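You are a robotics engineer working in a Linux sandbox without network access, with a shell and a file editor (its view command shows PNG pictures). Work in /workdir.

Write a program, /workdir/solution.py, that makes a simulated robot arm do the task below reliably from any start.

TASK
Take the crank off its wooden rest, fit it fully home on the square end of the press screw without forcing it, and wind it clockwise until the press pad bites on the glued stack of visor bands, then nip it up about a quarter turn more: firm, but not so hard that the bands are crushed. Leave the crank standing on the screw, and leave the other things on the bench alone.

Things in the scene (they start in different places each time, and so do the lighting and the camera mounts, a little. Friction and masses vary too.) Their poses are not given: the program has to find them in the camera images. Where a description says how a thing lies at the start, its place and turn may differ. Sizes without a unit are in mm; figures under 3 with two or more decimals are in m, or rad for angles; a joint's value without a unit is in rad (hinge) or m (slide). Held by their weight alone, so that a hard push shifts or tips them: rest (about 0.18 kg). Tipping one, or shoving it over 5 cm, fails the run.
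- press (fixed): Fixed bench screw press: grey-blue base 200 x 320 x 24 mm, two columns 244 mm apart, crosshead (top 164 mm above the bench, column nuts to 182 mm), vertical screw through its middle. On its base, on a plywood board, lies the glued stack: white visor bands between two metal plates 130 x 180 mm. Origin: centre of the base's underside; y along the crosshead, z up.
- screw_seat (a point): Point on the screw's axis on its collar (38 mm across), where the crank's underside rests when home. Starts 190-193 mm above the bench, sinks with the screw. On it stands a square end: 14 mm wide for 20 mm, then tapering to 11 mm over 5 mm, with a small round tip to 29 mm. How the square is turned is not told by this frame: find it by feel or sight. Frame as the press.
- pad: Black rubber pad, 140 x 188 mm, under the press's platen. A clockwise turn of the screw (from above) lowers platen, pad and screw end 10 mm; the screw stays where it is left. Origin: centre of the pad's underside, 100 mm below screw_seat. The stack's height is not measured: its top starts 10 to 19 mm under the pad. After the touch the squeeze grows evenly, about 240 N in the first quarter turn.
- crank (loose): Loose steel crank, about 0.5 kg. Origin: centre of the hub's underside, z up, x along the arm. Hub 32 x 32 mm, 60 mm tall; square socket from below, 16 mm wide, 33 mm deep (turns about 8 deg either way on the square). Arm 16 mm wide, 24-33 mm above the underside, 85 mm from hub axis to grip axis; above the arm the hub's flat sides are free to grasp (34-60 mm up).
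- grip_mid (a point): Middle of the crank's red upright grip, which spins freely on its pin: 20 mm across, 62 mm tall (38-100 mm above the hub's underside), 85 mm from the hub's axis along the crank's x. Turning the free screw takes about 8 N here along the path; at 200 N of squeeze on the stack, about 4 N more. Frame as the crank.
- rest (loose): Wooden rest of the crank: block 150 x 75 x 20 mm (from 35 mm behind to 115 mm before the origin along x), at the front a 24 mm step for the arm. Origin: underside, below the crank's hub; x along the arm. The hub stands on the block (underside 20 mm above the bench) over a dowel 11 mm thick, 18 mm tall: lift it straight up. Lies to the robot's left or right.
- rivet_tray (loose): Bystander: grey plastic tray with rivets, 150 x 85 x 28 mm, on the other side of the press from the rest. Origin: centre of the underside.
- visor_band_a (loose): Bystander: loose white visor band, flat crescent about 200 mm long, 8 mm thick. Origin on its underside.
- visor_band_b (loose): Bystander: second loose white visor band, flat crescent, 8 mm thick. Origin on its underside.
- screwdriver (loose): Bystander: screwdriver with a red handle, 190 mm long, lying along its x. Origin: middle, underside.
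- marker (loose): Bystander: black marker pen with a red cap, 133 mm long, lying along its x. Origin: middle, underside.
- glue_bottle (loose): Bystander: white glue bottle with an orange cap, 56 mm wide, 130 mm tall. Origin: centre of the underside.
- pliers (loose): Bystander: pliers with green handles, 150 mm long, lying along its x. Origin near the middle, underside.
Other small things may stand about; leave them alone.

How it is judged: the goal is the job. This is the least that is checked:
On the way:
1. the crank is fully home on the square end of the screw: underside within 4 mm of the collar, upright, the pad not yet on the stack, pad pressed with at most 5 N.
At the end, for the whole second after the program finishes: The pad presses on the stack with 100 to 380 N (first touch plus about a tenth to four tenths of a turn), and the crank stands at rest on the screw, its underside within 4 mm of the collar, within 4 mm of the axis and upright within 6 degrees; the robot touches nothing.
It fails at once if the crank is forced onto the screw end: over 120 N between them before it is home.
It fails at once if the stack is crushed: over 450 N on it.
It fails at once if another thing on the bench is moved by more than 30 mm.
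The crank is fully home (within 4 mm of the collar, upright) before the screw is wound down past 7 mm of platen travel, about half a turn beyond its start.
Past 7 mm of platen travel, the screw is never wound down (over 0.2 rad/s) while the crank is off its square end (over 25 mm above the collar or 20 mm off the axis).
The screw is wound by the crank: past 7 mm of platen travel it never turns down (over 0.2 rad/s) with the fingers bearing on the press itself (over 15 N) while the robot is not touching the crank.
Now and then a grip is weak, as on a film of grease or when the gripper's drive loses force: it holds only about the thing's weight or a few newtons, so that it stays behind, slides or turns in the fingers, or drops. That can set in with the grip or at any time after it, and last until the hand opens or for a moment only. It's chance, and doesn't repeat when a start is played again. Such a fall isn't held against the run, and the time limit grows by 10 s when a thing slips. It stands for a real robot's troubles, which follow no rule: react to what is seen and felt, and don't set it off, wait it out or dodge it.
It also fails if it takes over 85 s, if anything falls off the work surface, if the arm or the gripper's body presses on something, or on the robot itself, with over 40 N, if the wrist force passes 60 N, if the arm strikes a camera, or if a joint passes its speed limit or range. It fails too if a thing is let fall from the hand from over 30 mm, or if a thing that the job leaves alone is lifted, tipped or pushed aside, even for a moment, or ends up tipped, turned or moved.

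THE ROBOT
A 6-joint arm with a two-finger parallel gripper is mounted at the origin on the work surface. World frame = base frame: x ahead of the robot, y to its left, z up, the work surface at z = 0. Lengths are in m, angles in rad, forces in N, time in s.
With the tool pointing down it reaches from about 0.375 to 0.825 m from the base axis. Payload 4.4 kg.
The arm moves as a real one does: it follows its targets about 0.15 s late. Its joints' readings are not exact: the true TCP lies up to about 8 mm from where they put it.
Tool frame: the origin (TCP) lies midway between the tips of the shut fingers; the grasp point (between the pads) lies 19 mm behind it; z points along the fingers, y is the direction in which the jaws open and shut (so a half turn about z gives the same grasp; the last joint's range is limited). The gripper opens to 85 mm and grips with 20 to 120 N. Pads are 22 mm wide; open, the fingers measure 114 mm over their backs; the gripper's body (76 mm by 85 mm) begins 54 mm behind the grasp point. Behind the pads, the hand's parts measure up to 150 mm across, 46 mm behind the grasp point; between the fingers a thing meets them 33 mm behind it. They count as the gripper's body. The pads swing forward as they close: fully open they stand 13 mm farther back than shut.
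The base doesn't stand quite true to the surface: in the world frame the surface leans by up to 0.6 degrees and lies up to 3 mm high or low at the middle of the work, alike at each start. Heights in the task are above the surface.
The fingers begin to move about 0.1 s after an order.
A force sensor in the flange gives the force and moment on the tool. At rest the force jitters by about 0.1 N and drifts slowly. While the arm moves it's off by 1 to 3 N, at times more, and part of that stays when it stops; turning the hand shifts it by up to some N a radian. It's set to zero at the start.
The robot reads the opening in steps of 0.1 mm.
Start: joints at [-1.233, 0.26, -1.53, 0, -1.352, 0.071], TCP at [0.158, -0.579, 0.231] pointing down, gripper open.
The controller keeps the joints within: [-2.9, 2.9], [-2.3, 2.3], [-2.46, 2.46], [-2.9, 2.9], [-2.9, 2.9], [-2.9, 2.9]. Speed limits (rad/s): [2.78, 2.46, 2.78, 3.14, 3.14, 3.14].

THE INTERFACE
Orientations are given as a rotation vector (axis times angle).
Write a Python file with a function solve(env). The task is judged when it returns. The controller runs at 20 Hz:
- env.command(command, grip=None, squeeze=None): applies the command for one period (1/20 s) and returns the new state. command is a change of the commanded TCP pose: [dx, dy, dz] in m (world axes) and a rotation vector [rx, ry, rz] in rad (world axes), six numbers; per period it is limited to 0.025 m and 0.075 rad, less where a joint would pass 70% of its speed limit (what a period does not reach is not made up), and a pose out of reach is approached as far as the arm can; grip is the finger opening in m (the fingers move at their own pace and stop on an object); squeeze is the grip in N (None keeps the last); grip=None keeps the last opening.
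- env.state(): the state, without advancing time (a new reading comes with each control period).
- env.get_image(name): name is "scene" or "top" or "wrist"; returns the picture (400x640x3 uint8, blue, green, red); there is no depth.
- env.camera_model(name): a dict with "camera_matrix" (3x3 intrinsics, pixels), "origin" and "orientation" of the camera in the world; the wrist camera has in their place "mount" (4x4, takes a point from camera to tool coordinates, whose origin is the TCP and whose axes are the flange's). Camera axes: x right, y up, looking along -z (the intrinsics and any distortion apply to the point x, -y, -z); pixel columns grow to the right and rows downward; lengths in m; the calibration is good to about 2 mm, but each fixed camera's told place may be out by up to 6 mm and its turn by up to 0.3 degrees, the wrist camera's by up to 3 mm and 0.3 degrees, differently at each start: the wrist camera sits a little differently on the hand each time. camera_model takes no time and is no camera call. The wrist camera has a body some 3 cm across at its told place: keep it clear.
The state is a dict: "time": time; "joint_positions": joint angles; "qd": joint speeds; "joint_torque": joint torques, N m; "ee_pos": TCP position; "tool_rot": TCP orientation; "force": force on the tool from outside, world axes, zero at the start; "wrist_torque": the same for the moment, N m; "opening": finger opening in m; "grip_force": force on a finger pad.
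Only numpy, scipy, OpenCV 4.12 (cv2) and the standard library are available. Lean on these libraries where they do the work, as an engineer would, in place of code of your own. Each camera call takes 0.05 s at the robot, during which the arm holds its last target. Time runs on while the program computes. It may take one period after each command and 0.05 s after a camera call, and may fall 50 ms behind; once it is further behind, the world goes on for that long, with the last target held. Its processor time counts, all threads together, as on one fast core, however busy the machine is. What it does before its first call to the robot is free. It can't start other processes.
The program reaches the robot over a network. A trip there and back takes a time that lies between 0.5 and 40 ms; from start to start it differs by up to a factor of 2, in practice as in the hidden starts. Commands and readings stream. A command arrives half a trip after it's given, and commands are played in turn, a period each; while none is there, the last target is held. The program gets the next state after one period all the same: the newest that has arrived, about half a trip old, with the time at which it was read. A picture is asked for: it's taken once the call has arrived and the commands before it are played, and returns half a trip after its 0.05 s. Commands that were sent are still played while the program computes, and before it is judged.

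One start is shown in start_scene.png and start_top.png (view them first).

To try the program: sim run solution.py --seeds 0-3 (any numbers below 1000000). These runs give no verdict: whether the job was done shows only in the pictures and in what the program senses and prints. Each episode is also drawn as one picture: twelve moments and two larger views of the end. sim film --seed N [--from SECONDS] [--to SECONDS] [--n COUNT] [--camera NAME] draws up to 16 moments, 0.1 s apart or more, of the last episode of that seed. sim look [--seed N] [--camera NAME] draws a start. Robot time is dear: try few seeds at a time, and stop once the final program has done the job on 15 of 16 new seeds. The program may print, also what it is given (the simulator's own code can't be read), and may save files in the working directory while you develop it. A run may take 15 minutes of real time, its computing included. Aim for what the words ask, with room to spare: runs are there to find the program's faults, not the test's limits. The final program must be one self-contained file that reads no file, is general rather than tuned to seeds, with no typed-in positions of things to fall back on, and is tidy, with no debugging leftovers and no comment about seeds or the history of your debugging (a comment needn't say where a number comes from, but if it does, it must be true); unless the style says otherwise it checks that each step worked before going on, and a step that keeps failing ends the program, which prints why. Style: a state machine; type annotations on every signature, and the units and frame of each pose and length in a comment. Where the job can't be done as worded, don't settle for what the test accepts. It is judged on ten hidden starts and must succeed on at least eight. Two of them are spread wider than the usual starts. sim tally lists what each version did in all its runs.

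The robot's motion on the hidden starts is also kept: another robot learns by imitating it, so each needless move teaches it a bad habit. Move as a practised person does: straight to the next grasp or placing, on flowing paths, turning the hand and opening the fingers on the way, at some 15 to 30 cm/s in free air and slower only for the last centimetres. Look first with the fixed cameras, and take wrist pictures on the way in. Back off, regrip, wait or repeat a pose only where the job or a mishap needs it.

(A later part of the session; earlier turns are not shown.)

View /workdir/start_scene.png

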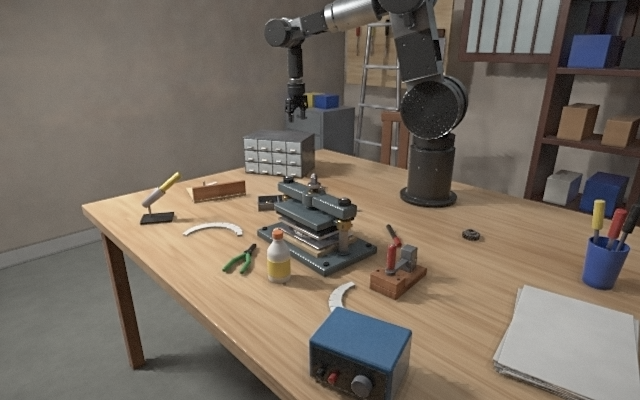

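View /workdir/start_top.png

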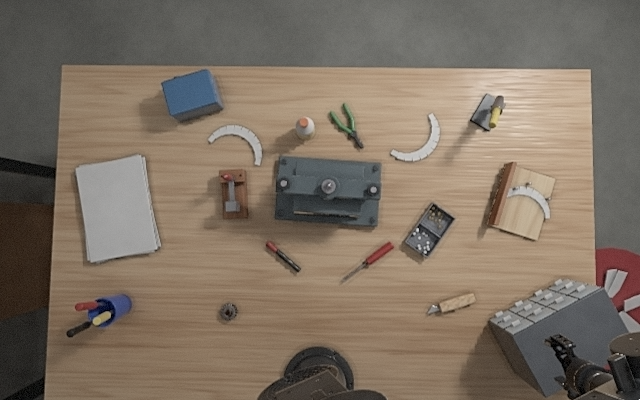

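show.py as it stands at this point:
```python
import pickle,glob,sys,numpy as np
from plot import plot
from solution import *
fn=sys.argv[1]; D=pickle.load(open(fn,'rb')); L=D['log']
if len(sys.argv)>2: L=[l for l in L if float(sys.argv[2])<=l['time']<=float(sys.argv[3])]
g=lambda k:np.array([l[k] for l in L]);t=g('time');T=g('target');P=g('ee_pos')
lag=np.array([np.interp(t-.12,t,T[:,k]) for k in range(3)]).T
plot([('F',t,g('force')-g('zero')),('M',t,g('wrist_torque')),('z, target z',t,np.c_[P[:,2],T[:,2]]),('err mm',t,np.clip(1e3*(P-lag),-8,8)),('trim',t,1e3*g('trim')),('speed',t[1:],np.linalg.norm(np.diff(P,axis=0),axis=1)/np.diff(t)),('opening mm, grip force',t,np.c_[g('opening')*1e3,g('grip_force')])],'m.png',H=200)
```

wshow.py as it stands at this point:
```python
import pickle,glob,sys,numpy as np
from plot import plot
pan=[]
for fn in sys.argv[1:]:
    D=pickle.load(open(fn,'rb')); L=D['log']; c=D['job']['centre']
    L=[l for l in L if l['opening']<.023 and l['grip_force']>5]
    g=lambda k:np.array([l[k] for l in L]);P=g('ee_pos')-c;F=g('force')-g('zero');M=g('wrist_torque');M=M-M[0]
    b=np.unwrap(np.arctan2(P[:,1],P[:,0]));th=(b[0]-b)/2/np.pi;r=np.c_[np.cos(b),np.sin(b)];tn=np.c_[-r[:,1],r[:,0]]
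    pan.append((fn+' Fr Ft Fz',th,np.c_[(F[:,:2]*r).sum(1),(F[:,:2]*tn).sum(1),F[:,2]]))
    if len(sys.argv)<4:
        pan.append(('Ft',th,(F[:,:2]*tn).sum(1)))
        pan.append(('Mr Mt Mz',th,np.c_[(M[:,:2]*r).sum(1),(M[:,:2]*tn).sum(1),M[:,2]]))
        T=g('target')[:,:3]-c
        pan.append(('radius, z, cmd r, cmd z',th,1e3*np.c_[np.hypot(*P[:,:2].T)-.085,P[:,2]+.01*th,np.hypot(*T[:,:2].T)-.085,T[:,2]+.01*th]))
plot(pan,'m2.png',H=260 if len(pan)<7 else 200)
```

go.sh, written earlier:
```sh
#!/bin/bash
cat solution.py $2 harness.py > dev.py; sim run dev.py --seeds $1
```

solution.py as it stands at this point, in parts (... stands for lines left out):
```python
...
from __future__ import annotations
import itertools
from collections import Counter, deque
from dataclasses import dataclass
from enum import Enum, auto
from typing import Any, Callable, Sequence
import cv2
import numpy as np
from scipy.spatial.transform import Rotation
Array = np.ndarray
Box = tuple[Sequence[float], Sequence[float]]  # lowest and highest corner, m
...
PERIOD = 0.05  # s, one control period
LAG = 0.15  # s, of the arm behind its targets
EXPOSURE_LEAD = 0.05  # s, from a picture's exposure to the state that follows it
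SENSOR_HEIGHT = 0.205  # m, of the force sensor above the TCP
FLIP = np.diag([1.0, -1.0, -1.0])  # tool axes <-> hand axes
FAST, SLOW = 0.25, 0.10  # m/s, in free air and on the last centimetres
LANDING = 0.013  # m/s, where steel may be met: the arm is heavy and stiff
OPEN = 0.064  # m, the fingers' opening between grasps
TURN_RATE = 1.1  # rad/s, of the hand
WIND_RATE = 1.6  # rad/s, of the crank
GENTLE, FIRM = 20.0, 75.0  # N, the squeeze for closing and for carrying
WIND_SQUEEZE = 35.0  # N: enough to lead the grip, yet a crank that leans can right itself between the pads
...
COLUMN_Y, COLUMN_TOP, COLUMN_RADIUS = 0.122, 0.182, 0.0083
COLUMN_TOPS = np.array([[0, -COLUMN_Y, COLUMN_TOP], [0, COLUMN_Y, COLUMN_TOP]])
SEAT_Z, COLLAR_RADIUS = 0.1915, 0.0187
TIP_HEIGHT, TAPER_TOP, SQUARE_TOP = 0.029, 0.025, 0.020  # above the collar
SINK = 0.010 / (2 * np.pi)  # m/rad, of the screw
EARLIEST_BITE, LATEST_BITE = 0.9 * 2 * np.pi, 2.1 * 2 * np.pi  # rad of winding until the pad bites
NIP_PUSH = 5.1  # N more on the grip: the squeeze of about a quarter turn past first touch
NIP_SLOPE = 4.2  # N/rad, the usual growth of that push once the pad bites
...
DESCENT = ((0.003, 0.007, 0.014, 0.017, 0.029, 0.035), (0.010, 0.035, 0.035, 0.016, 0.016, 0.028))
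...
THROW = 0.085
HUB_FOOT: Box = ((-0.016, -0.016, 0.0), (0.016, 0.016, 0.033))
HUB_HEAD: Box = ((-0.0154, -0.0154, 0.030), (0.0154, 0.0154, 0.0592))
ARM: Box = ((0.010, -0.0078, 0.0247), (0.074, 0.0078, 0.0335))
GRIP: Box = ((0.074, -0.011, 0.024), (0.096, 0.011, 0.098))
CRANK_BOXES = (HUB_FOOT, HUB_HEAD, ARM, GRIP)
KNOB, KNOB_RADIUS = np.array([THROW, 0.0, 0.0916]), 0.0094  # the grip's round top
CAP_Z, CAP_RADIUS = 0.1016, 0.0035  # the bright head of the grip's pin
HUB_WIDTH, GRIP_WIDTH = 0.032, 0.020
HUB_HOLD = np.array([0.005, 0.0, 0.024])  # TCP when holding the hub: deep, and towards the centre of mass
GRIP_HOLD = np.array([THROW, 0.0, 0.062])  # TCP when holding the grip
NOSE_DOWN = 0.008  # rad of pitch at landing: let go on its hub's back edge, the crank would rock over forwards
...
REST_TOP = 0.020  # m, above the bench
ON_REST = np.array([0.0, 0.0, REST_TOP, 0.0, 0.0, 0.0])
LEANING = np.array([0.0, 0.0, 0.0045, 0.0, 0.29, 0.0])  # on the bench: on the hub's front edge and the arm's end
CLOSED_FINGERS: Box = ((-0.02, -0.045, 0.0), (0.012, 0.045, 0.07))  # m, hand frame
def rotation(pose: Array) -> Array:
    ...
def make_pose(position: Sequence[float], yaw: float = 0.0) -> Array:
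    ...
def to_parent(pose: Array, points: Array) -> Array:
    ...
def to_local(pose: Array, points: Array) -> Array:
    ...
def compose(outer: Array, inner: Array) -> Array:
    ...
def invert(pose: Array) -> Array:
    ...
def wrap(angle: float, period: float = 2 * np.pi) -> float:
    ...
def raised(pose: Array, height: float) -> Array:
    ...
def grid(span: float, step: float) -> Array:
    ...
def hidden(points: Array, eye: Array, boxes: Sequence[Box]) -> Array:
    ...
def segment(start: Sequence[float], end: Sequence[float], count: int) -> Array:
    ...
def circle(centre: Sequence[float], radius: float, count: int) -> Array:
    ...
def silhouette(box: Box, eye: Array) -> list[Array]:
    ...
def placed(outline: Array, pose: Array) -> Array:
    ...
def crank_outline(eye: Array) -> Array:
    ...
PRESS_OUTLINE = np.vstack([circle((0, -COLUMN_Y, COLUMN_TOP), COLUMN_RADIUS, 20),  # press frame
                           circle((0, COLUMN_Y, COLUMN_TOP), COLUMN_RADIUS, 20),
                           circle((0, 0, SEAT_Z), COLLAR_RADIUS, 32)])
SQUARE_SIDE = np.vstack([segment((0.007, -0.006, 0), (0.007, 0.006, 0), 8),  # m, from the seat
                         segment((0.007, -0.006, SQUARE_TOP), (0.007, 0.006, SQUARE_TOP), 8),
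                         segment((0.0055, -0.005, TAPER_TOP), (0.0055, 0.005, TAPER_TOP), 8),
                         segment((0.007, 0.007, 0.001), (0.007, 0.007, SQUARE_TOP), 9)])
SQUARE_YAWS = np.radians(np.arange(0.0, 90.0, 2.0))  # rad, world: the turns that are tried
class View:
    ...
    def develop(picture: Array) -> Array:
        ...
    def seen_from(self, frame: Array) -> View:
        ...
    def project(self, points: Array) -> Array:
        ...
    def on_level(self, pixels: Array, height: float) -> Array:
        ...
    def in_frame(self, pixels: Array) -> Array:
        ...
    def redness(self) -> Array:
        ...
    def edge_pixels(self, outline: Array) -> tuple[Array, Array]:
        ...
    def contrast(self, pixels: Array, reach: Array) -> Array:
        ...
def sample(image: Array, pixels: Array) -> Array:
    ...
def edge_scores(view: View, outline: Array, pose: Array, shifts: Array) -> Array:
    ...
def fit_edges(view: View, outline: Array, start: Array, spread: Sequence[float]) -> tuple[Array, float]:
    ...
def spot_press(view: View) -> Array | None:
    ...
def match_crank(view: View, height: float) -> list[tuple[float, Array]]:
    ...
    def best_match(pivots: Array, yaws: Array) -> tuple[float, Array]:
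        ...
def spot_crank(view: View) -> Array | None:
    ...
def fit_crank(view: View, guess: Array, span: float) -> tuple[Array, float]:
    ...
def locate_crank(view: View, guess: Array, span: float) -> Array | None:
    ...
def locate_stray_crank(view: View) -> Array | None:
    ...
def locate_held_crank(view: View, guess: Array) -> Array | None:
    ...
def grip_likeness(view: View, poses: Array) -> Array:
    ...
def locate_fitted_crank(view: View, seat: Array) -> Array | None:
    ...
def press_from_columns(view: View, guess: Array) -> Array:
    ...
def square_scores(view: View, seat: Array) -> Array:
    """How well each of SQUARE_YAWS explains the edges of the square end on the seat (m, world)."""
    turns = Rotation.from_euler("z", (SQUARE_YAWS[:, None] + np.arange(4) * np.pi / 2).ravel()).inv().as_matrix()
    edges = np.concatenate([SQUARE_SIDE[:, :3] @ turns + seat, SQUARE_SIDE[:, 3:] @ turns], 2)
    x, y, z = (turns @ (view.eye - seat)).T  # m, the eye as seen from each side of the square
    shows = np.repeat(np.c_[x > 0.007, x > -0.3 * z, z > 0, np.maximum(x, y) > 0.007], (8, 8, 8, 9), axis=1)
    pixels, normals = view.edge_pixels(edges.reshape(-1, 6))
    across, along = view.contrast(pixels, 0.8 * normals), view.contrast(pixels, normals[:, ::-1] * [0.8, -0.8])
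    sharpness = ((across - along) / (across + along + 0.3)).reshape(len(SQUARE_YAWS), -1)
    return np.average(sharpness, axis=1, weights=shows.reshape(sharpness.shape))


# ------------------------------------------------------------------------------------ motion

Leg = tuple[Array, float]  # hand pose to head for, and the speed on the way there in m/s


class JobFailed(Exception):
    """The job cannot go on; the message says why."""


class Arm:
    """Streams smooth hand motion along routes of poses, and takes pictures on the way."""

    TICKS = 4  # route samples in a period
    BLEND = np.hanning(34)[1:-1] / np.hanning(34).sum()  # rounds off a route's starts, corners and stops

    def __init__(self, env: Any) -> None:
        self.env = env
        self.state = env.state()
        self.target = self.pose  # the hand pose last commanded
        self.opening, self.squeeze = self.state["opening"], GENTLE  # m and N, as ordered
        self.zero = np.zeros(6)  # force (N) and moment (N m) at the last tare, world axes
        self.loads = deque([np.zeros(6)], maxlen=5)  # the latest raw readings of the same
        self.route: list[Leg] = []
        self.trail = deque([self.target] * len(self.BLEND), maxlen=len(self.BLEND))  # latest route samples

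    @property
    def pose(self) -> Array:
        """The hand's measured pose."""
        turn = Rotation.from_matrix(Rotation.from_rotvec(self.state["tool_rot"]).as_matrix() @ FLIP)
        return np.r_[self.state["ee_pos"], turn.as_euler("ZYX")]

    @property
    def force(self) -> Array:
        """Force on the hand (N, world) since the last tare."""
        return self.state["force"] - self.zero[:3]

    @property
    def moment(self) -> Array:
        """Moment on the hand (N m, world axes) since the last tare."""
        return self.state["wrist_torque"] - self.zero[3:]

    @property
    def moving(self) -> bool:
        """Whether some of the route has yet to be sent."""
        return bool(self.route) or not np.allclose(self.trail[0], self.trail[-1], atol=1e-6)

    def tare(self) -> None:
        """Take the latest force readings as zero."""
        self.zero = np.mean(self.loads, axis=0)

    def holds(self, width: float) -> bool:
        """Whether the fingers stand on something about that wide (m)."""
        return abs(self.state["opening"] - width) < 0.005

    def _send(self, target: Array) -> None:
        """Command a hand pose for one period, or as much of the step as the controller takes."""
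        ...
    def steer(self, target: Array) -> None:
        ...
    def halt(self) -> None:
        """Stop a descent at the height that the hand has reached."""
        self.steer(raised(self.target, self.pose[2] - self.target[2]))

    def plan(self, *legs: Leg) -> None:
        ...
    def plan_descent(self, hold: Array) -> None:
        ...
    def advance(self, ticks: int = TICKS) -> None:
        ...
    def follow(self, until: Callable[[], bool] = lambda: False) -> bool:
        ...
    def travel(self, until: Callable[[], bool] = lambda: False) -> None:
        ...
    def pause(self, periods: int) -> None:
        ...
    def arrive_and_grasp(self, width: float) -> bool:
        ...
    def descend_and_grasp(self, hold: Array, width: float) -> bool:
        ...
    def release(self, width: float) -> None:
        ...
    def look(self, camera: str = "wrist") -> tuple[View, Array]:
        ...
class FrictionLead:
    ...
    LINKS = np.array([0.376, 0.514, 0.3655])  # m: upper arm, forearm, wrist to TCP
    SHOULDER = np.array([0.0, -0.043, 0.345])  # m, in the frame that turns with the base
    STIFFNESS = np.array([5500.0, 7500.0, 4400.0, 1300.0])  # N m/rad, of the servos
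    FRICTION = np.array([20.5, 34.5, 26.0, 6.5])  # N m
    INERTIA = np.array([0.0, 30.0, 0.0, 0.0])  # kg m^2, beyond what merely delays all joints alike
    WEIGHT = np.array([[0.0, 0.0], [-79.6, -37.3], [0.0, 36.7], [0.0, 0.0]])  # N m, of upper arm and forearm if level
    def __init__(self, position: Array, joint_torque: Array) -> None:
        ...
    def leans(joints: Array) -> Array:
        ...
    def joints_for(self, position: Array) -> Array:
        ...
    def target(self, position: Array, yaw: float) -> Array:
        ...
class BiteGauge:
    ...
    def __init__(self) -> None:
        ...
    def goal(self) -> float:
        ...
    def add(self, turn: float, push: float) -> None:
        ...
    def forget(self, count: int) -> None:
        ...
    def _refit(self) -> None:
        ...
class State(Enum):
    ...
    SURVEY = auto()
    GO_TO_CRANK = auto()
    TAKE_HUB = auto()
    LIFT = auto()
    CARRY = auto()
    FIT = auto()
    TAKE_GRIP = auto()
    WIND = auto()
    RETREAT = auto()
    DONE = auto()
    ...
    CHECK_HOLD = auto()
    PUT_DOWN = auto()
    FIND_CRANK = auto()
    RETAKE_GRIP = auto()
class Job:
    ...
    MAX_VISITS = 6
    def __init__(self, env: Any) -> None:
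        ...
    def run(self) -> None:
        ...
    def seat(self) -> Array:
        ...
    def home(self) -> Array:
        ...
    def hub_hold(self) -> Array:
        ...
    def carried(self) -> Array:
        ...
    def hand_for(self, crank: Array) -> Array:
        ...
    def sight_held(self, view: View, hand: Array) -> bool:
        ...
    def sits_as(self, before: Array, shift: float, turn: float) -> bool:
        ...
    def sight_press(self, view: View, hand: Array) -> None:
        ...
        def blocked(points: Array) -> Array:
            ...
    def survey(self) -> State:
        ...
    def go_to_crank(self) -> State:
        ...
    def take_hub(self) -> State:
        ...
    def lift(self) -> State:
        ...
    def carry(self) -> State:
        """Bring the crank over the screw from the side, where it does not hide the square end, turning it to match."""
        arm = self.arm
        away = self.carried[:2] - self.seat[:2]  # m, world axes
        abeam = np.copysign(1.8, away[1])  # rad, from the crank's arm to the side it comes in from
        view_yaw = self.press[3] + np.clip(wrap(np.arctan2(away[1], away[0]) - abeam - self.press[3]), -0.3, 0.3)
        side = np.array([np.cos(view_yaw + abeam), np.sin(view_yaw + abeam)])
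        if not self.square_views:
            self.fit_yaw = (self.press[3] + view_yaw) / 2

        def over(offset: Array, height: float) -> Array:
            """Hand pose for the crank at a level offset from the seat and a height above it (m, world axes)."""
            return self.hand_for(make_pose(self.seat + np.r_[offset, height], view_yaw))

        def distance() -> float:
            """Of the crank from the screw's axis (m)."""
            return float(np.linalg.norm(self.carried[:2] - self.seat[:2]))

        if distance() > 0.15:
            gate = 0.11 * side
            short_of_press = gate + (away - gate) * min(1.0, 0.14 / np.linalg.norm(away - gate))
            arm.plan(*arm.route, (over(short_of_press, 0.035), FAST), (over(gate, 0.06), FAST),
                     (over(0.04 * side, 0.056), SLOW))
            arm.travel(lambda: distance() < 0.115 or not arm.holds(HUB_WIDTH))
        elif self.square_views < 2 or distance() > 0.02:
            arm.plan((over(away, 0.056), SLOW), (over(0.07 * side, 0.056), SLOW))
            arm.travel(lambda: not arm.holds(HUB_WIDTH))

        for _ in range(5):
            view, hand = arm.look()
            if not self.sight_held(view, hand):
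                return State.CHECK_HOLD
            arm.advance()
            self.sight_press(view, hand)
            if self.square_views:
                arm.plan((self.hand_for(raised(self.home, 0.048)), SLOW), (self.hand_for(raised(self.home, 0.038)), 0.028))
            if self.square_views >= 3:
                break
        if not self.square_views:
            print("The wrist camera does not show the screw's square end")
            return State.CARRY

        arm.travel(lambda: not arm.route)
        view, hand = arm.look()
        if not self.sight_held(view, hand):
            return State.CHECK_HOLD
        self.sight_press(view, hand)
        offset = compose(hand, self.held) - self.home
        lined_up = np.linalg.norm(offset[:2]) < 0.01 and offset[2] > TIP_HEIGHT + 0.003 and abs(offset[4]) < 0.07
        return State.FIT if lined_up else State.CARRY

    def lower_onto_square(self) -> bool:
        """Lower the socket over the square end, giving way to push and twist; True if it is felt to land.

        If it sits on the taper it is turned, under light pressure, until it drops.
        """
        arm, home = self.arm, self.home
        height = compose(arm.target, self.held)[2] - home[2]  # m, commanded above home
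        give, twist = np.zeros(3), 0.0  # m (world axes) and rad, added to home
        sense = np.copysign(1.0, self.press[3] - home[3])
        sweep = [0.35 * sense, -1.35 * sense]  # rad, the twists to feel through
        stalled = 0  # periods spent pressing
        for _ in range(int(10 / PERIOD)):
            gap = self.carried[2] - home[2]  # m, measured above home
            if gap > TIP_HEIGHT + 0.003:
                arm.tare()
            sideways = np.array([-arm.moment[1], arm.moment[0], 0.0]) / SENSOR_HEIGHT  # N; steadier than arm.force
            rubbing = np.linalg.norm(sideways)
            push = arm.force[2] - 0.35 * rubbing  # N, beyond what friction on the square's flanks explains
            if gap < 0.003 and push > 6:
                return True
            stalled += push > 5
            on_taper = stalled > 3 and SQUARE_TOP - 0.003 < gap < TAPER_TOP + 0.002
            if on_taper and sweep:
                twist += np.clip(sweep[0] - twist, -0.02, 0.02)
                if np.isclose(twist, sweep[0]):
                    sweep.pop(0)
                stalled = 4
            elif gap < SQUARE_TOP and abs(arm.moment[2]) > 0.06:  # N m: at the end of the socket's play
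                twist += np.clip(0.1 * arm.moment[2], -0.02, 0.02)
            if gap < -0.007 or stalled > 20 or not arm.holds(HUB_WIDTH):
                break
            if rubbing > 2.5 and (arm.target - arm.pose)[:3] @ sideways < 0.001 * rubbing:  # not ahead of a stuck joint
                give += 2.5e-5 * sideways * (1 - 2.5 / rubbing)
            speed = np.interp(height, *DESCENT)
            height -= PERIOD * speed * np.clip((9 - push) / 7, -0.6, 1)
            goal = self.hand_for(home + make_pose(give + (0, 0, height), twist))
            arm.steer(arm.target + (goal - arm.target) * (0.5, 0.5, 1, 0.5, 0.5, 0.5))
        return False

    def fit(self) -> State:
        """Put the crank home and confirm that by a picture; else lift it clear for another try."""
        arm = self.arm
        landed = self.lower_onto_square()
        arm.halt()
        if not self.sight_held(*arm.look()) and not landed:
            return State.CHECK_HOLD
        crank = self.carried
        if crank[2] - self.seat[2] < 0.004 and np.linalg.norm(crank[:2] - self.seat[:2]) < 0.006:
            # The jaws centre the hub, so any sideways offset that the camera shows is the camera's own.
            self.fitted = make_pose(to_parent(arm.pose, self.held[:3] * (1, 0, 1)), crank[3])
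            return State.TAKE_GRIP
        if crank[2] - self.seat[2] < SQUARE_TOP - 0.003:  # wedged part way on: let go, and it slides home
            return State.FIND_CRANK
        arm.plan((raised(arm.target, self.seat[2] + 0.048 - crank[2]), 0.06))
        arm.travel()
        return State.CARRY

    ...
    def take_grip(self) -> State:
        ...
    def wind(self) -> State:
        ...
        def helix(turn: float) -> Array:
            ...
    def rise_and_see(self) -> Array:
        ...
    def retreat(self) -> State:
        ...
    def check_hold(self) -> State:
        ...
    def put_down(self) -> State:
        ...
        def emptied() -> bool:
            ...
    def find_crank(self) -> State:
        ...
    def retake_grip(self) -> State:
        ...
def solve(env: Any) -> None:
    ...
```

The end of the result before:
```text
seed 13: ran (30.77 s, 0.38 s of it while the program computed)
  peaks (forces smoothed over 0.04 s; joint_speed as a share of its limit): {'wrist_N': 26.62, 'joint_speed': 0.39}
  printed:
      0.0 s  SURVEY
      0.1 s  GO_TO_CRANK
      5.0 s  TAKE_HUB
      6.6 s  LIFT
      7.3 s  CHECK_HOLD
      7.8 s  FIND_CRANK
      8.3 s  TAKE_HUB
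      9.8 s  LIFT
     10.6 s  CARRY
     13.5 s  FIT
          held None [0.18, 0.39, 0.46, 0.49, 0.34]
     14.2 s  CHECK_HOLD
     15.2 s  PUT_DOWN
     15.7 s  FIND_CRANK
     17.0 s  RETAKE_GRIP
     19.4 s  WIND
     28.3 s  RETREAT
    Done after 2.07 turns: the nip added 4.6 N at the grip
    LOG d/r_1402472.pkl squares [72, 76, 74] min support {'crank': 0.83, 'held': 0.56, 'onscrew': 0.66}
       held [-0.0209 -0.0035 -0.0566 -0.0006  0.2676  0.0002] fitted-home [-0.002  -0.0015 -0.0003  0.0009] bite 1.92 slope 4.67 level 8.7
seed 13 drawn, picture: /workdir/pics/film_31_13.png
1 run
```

```bash
cd /workdir && python3 show.py d/r_1402472.pkl 13 21; sim film --seed 13 --from 13.5 --to 19.5 --n 16 --camera wrist
```

View /workdir/m.png

View /workdir/pics/part_6_13.png

```text
picture: /workdir/pics/part_6_13.png
```

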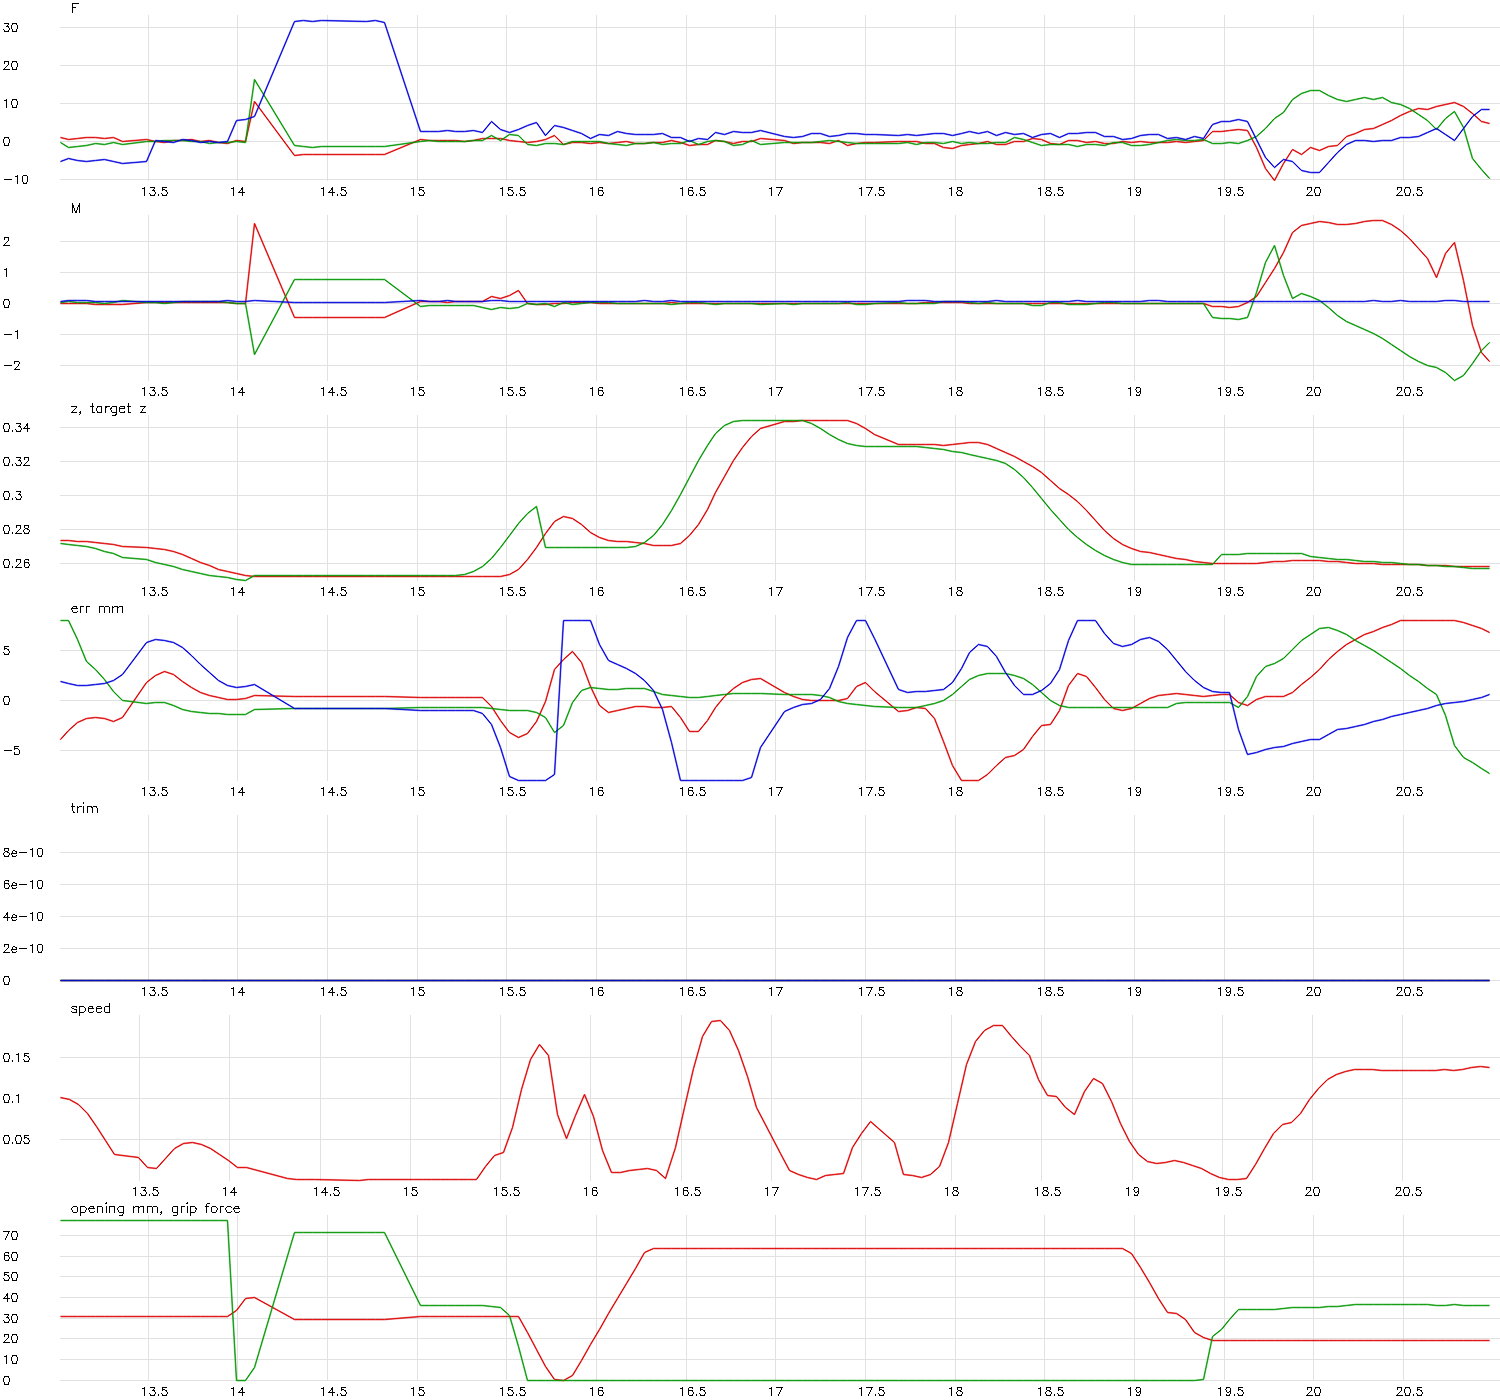

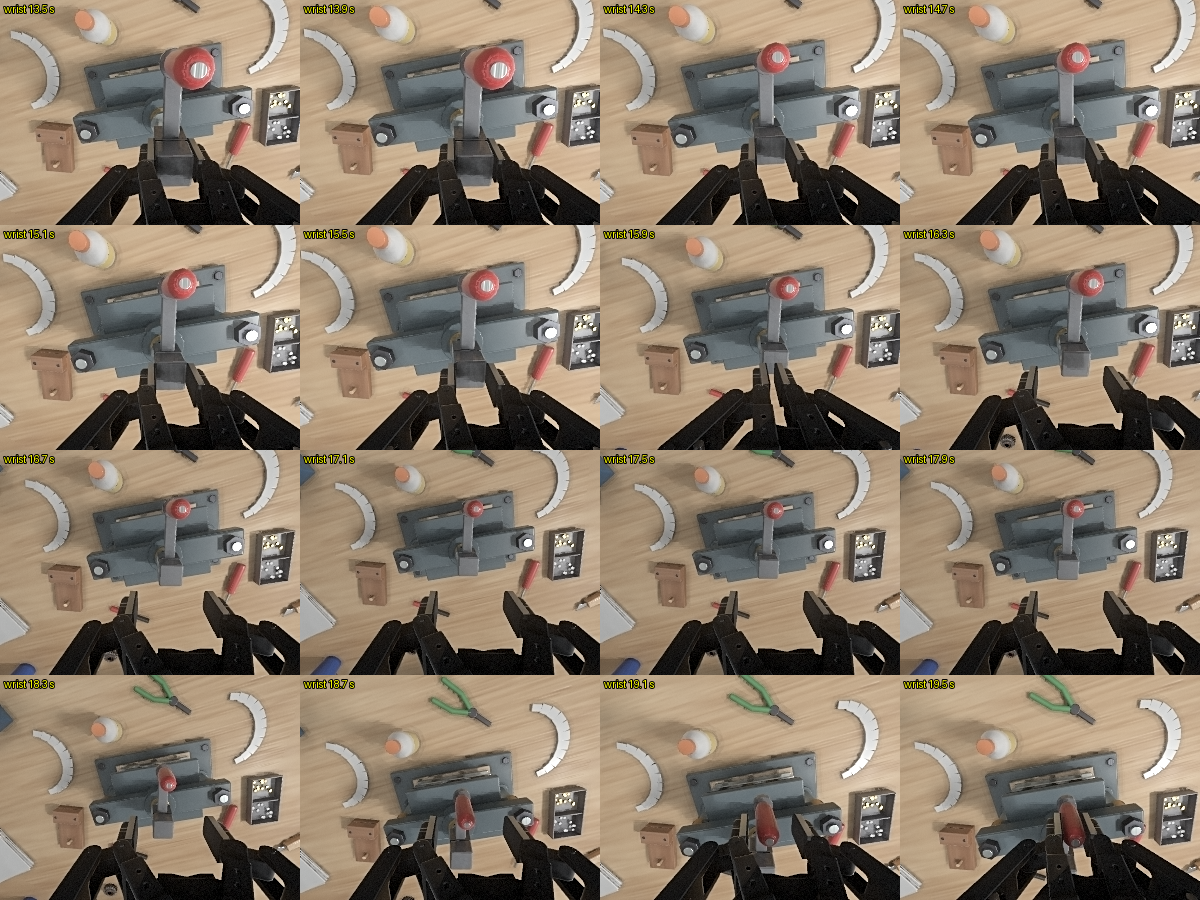

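```bash
cd /workdir && python3 - <<'E'
s=open('solution.py').read()
s=s.replace('''        self.steer(raised(self.target, self.pose[2] - self.target[2]))''','''        self.steer(raised(self.target, max(0.0, self.pose[2] - self.target[2])))''')
s=s.replace('''        if not self.sight_held(*arm.look()) and not landed:
            return State.CHECK_HOLD
''','''        view, hand = arm.look()
        if not self.sight_held(view, hand) and not landed:
            return State.CHECK_HOLD if locate_fitted_crank(view, self.seat) is None else State.FIND_CRANK
''')
open('solution.py','w').write(s)
E
cat > h.py <<'E'
_hh=Job.hub_hold.fget
Job.hub_hold=property(lambda s:_hh(s)+np.array([0,0,0.003,0,-0.25,0]))
def HOOK(j,e):
    real=e.e;n=[12]
    class E2:
        def __getattr__(s,k): return getattr(real,k)
        def command(s,c,grip=None,squeeze=None):
            if (j.gauge.rise>2.3 or n[0]<12) and n[0]>0: n[0]-=1;grip=.03;print('>>>',round(j.wound/6.283,2),round(j.gauge.rise,1))
            return real.command(c,grip=grip,squeeze=squeeze)
    e.e=E2()
E
./go.sh 14 h.py;  L=$(ls -t d/r_* | head -1); python3 wshow.py $L; python3 show.py $L; python3 -c "
import cv2,numpy as np
cv2.imwrite('m.png',np.vstack([cv2.imread('m.png')[:600],cv2.imread('m2.png')[:520]]))"
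```

View /workdir/m.png

```text
seed 14: ran (25.35 s, 0.07 s of it while the program computed)
  peaks (forces smoothed over 0.04 s; joint_speed as a share of its limit): {'wrist_N': 44.82, 'joint_speed': 0.53}
  printed:
      0.0 s  SURVEY
      0.1 s  GO_TO_CRANK
      4.6 s  TAKE_HUB
      6.2 s  LIFT
      7.0 s  CARRY
      9.8 s  FIT
     11.7 s  TAKE_GRIP
     13.4 s  WIND
    >>> 1.41 2.5
    >>> 1.42 3.0
    >>> 1.43 3.3
    >>> 1.44 3.3
     19.5 s  RETAKE_GRIP
    >>> 1.45 2.3
    >>> 1.45 2.3
    >>> 1.45 2.3
    >>> 1.45 2.3
    >>> 1.45 2.3
    >>> 1.45 2.3
    >>> 1.45 2.3
    >>> 1.45 2.3
     22.0 s  WIND
     22.9 s  RETREAT
    Done after 1.47 turns: the nip added 4.2 N at the grip
    LOG d/r_1504235.pkl squares [42, 38, 42] min support {'crank': 0.8, 'held': 0.74, 'onscrew': 0.72}
       held [-0.012  -0.0001 -0.0263 -0.001   0.2551  0.0021] fitted-home [ 0.0012 -0.0007  0.0012 -0.1726] bite 1.29 slope 4.3 level 8.6
seed 14 drawn, picture: /workdir/pics/film_32_14.png
1 run
```

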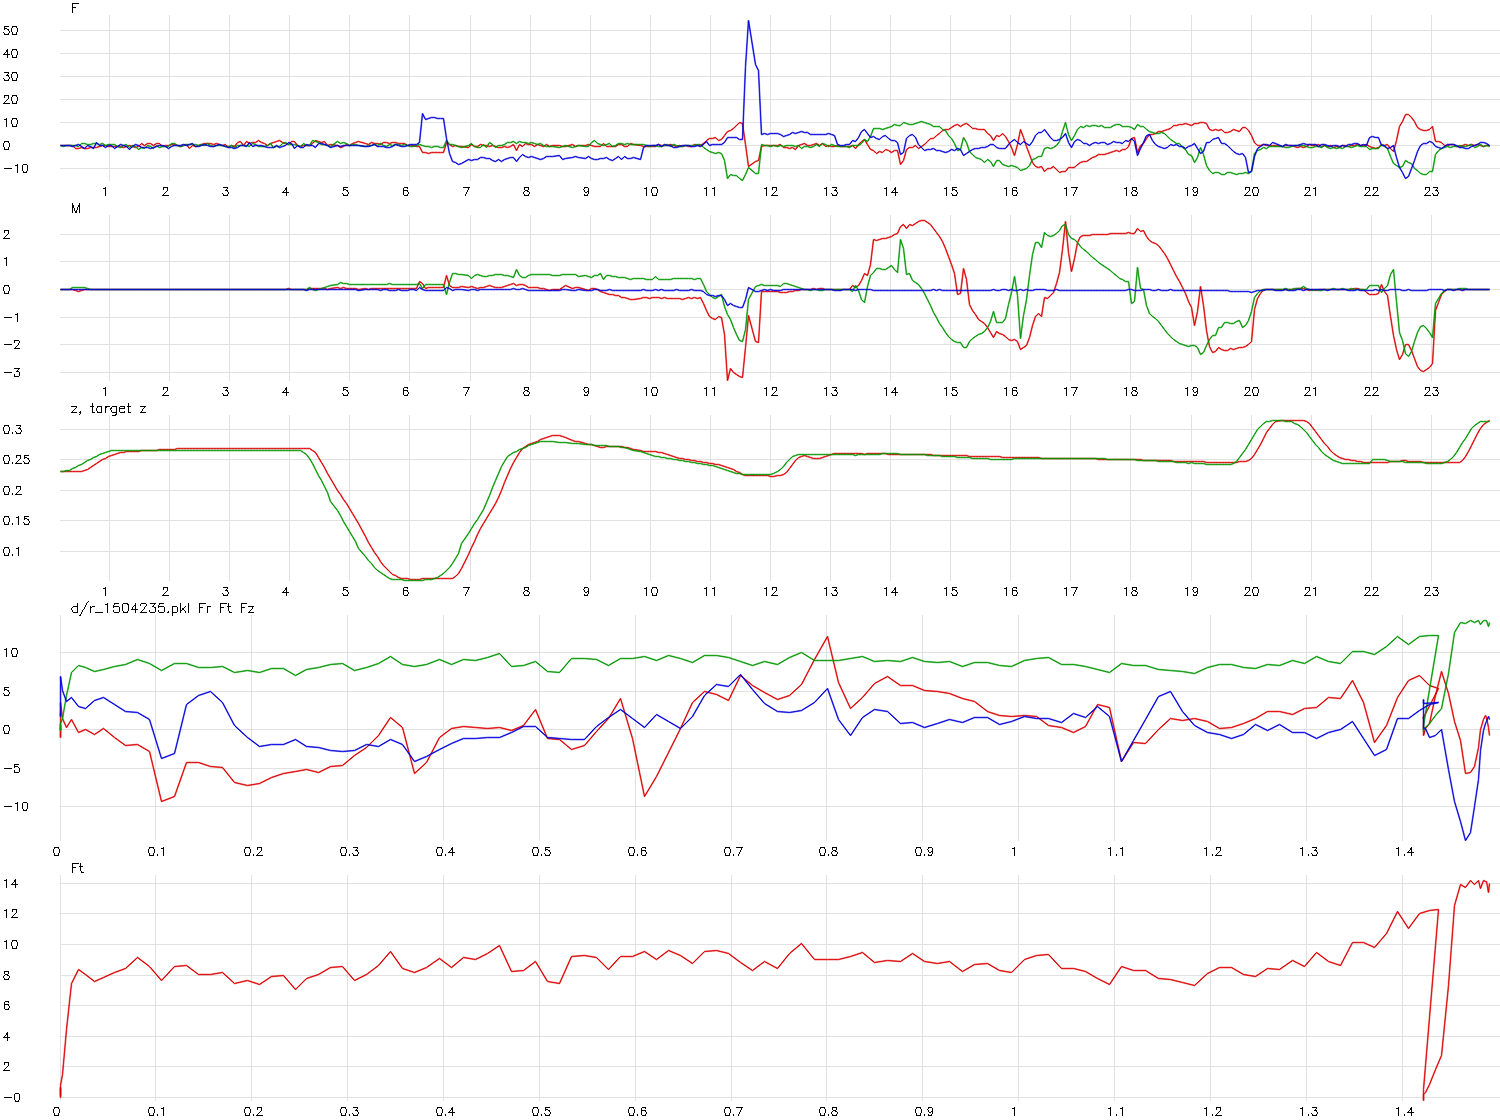

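```bash
cd /workdir && python3 - <<'E'
s=open('solution.py').read()
s=s.replace('''            sideways = np.array([-arm.moment[1], arm.moment[0], 0.0]) / SENSOR_HEIGHT  # N; steadier than arm.force
            rubbing =''','''            sideways, turning = arm.load_at(self.carried[:3] + (0, 0, 0.01))
            rubbing =''')
s=s.replace('''            elif gap < SQUARE_TOP and abs(arm.moment[2]) > 0.06:  # N m: at the end of the socket's play
                twist += np.clip(0.1 * arm.moment[2], -0.02, 0.02)''','''            elif gap < SQUARE_TOP and abs(turning) > 0.1:  # at the end of the socket's play
                twist += np.clip(0.1 * turning, -0.02, 0.02)''')
s=s.replace('''    @property
    def moment(self) -> Array:
        """Moment on the hand (N m, world axes) since the last tare."""
        return self.state["wrist_torque"] - self.zero[3:]

''','')
s=s.replace('''    def holds(self, width''','''    def load_at(self, point: Array) -> tuple[Array, float]:
        """Level force (N, world) and moment about the vertical (N m) at a point (m, world) below the hand.

        Both come from the sensor's moment since the last tare, which is steadier than its force.
        """
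        lever = point - to_parent(self.pose, (0, 0, SENSOR_HEIGHT))
        moment = self.state["wrist_torque"] - self.zero[3:] - np.cross(lever, self.force * (0, 0, 1))
        level = np.array([moment[1], -moment[0], 0.0]) / lever[2]
        return level, moment[2] - np.cross(lever, level)[2]

    def holds(self, width''')
open('solution.py','w').write(s)
E
head -2 h.py > h2.py; ./go.sh 14 h2.py;  L=$(ls -t d/r_* | head -1); python3 show.py $L 8 14
```

View /workdir/m.png

```text
seed 14: ran (22.72 s, 0.06 s of it while the program computed)
  peaks (forces smoothed over 0.04 s; joint_speed as a share of its limit): {'wrist_N': 23.02, 'joint_speed': 0.53}
  printed:
      0.0 s  SURVEY
      0.1 s  GO_TO_CRANK
      4.6 s  TAKE_HUB
      6.2 s  LIFT
      7.0 s  CARRY
      9.8 s  FIT
     12.1 s  TAKE_GRIP
     13.8 s  WIND
     20.3 s  RETREAT
    Done after 1.50 turns: the nip added 4.9 N at the grip
    LOG d/r_1567782.pkl squares [42, 40, 40] min support {'crank': 0.81, 'held': 0.72, 'onscrew': 0.72}
       held [-0.0117 -0.     -0.0263 -0.0018  0.2498  0.0028] fitted-home [ 0.0012 -0.0002  0.0011  0.0015] bite 1.33 slope 4.3 level 8.7
seed 14 drawn, picture: /workdir/pics/film_33_14.png
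1 run
```

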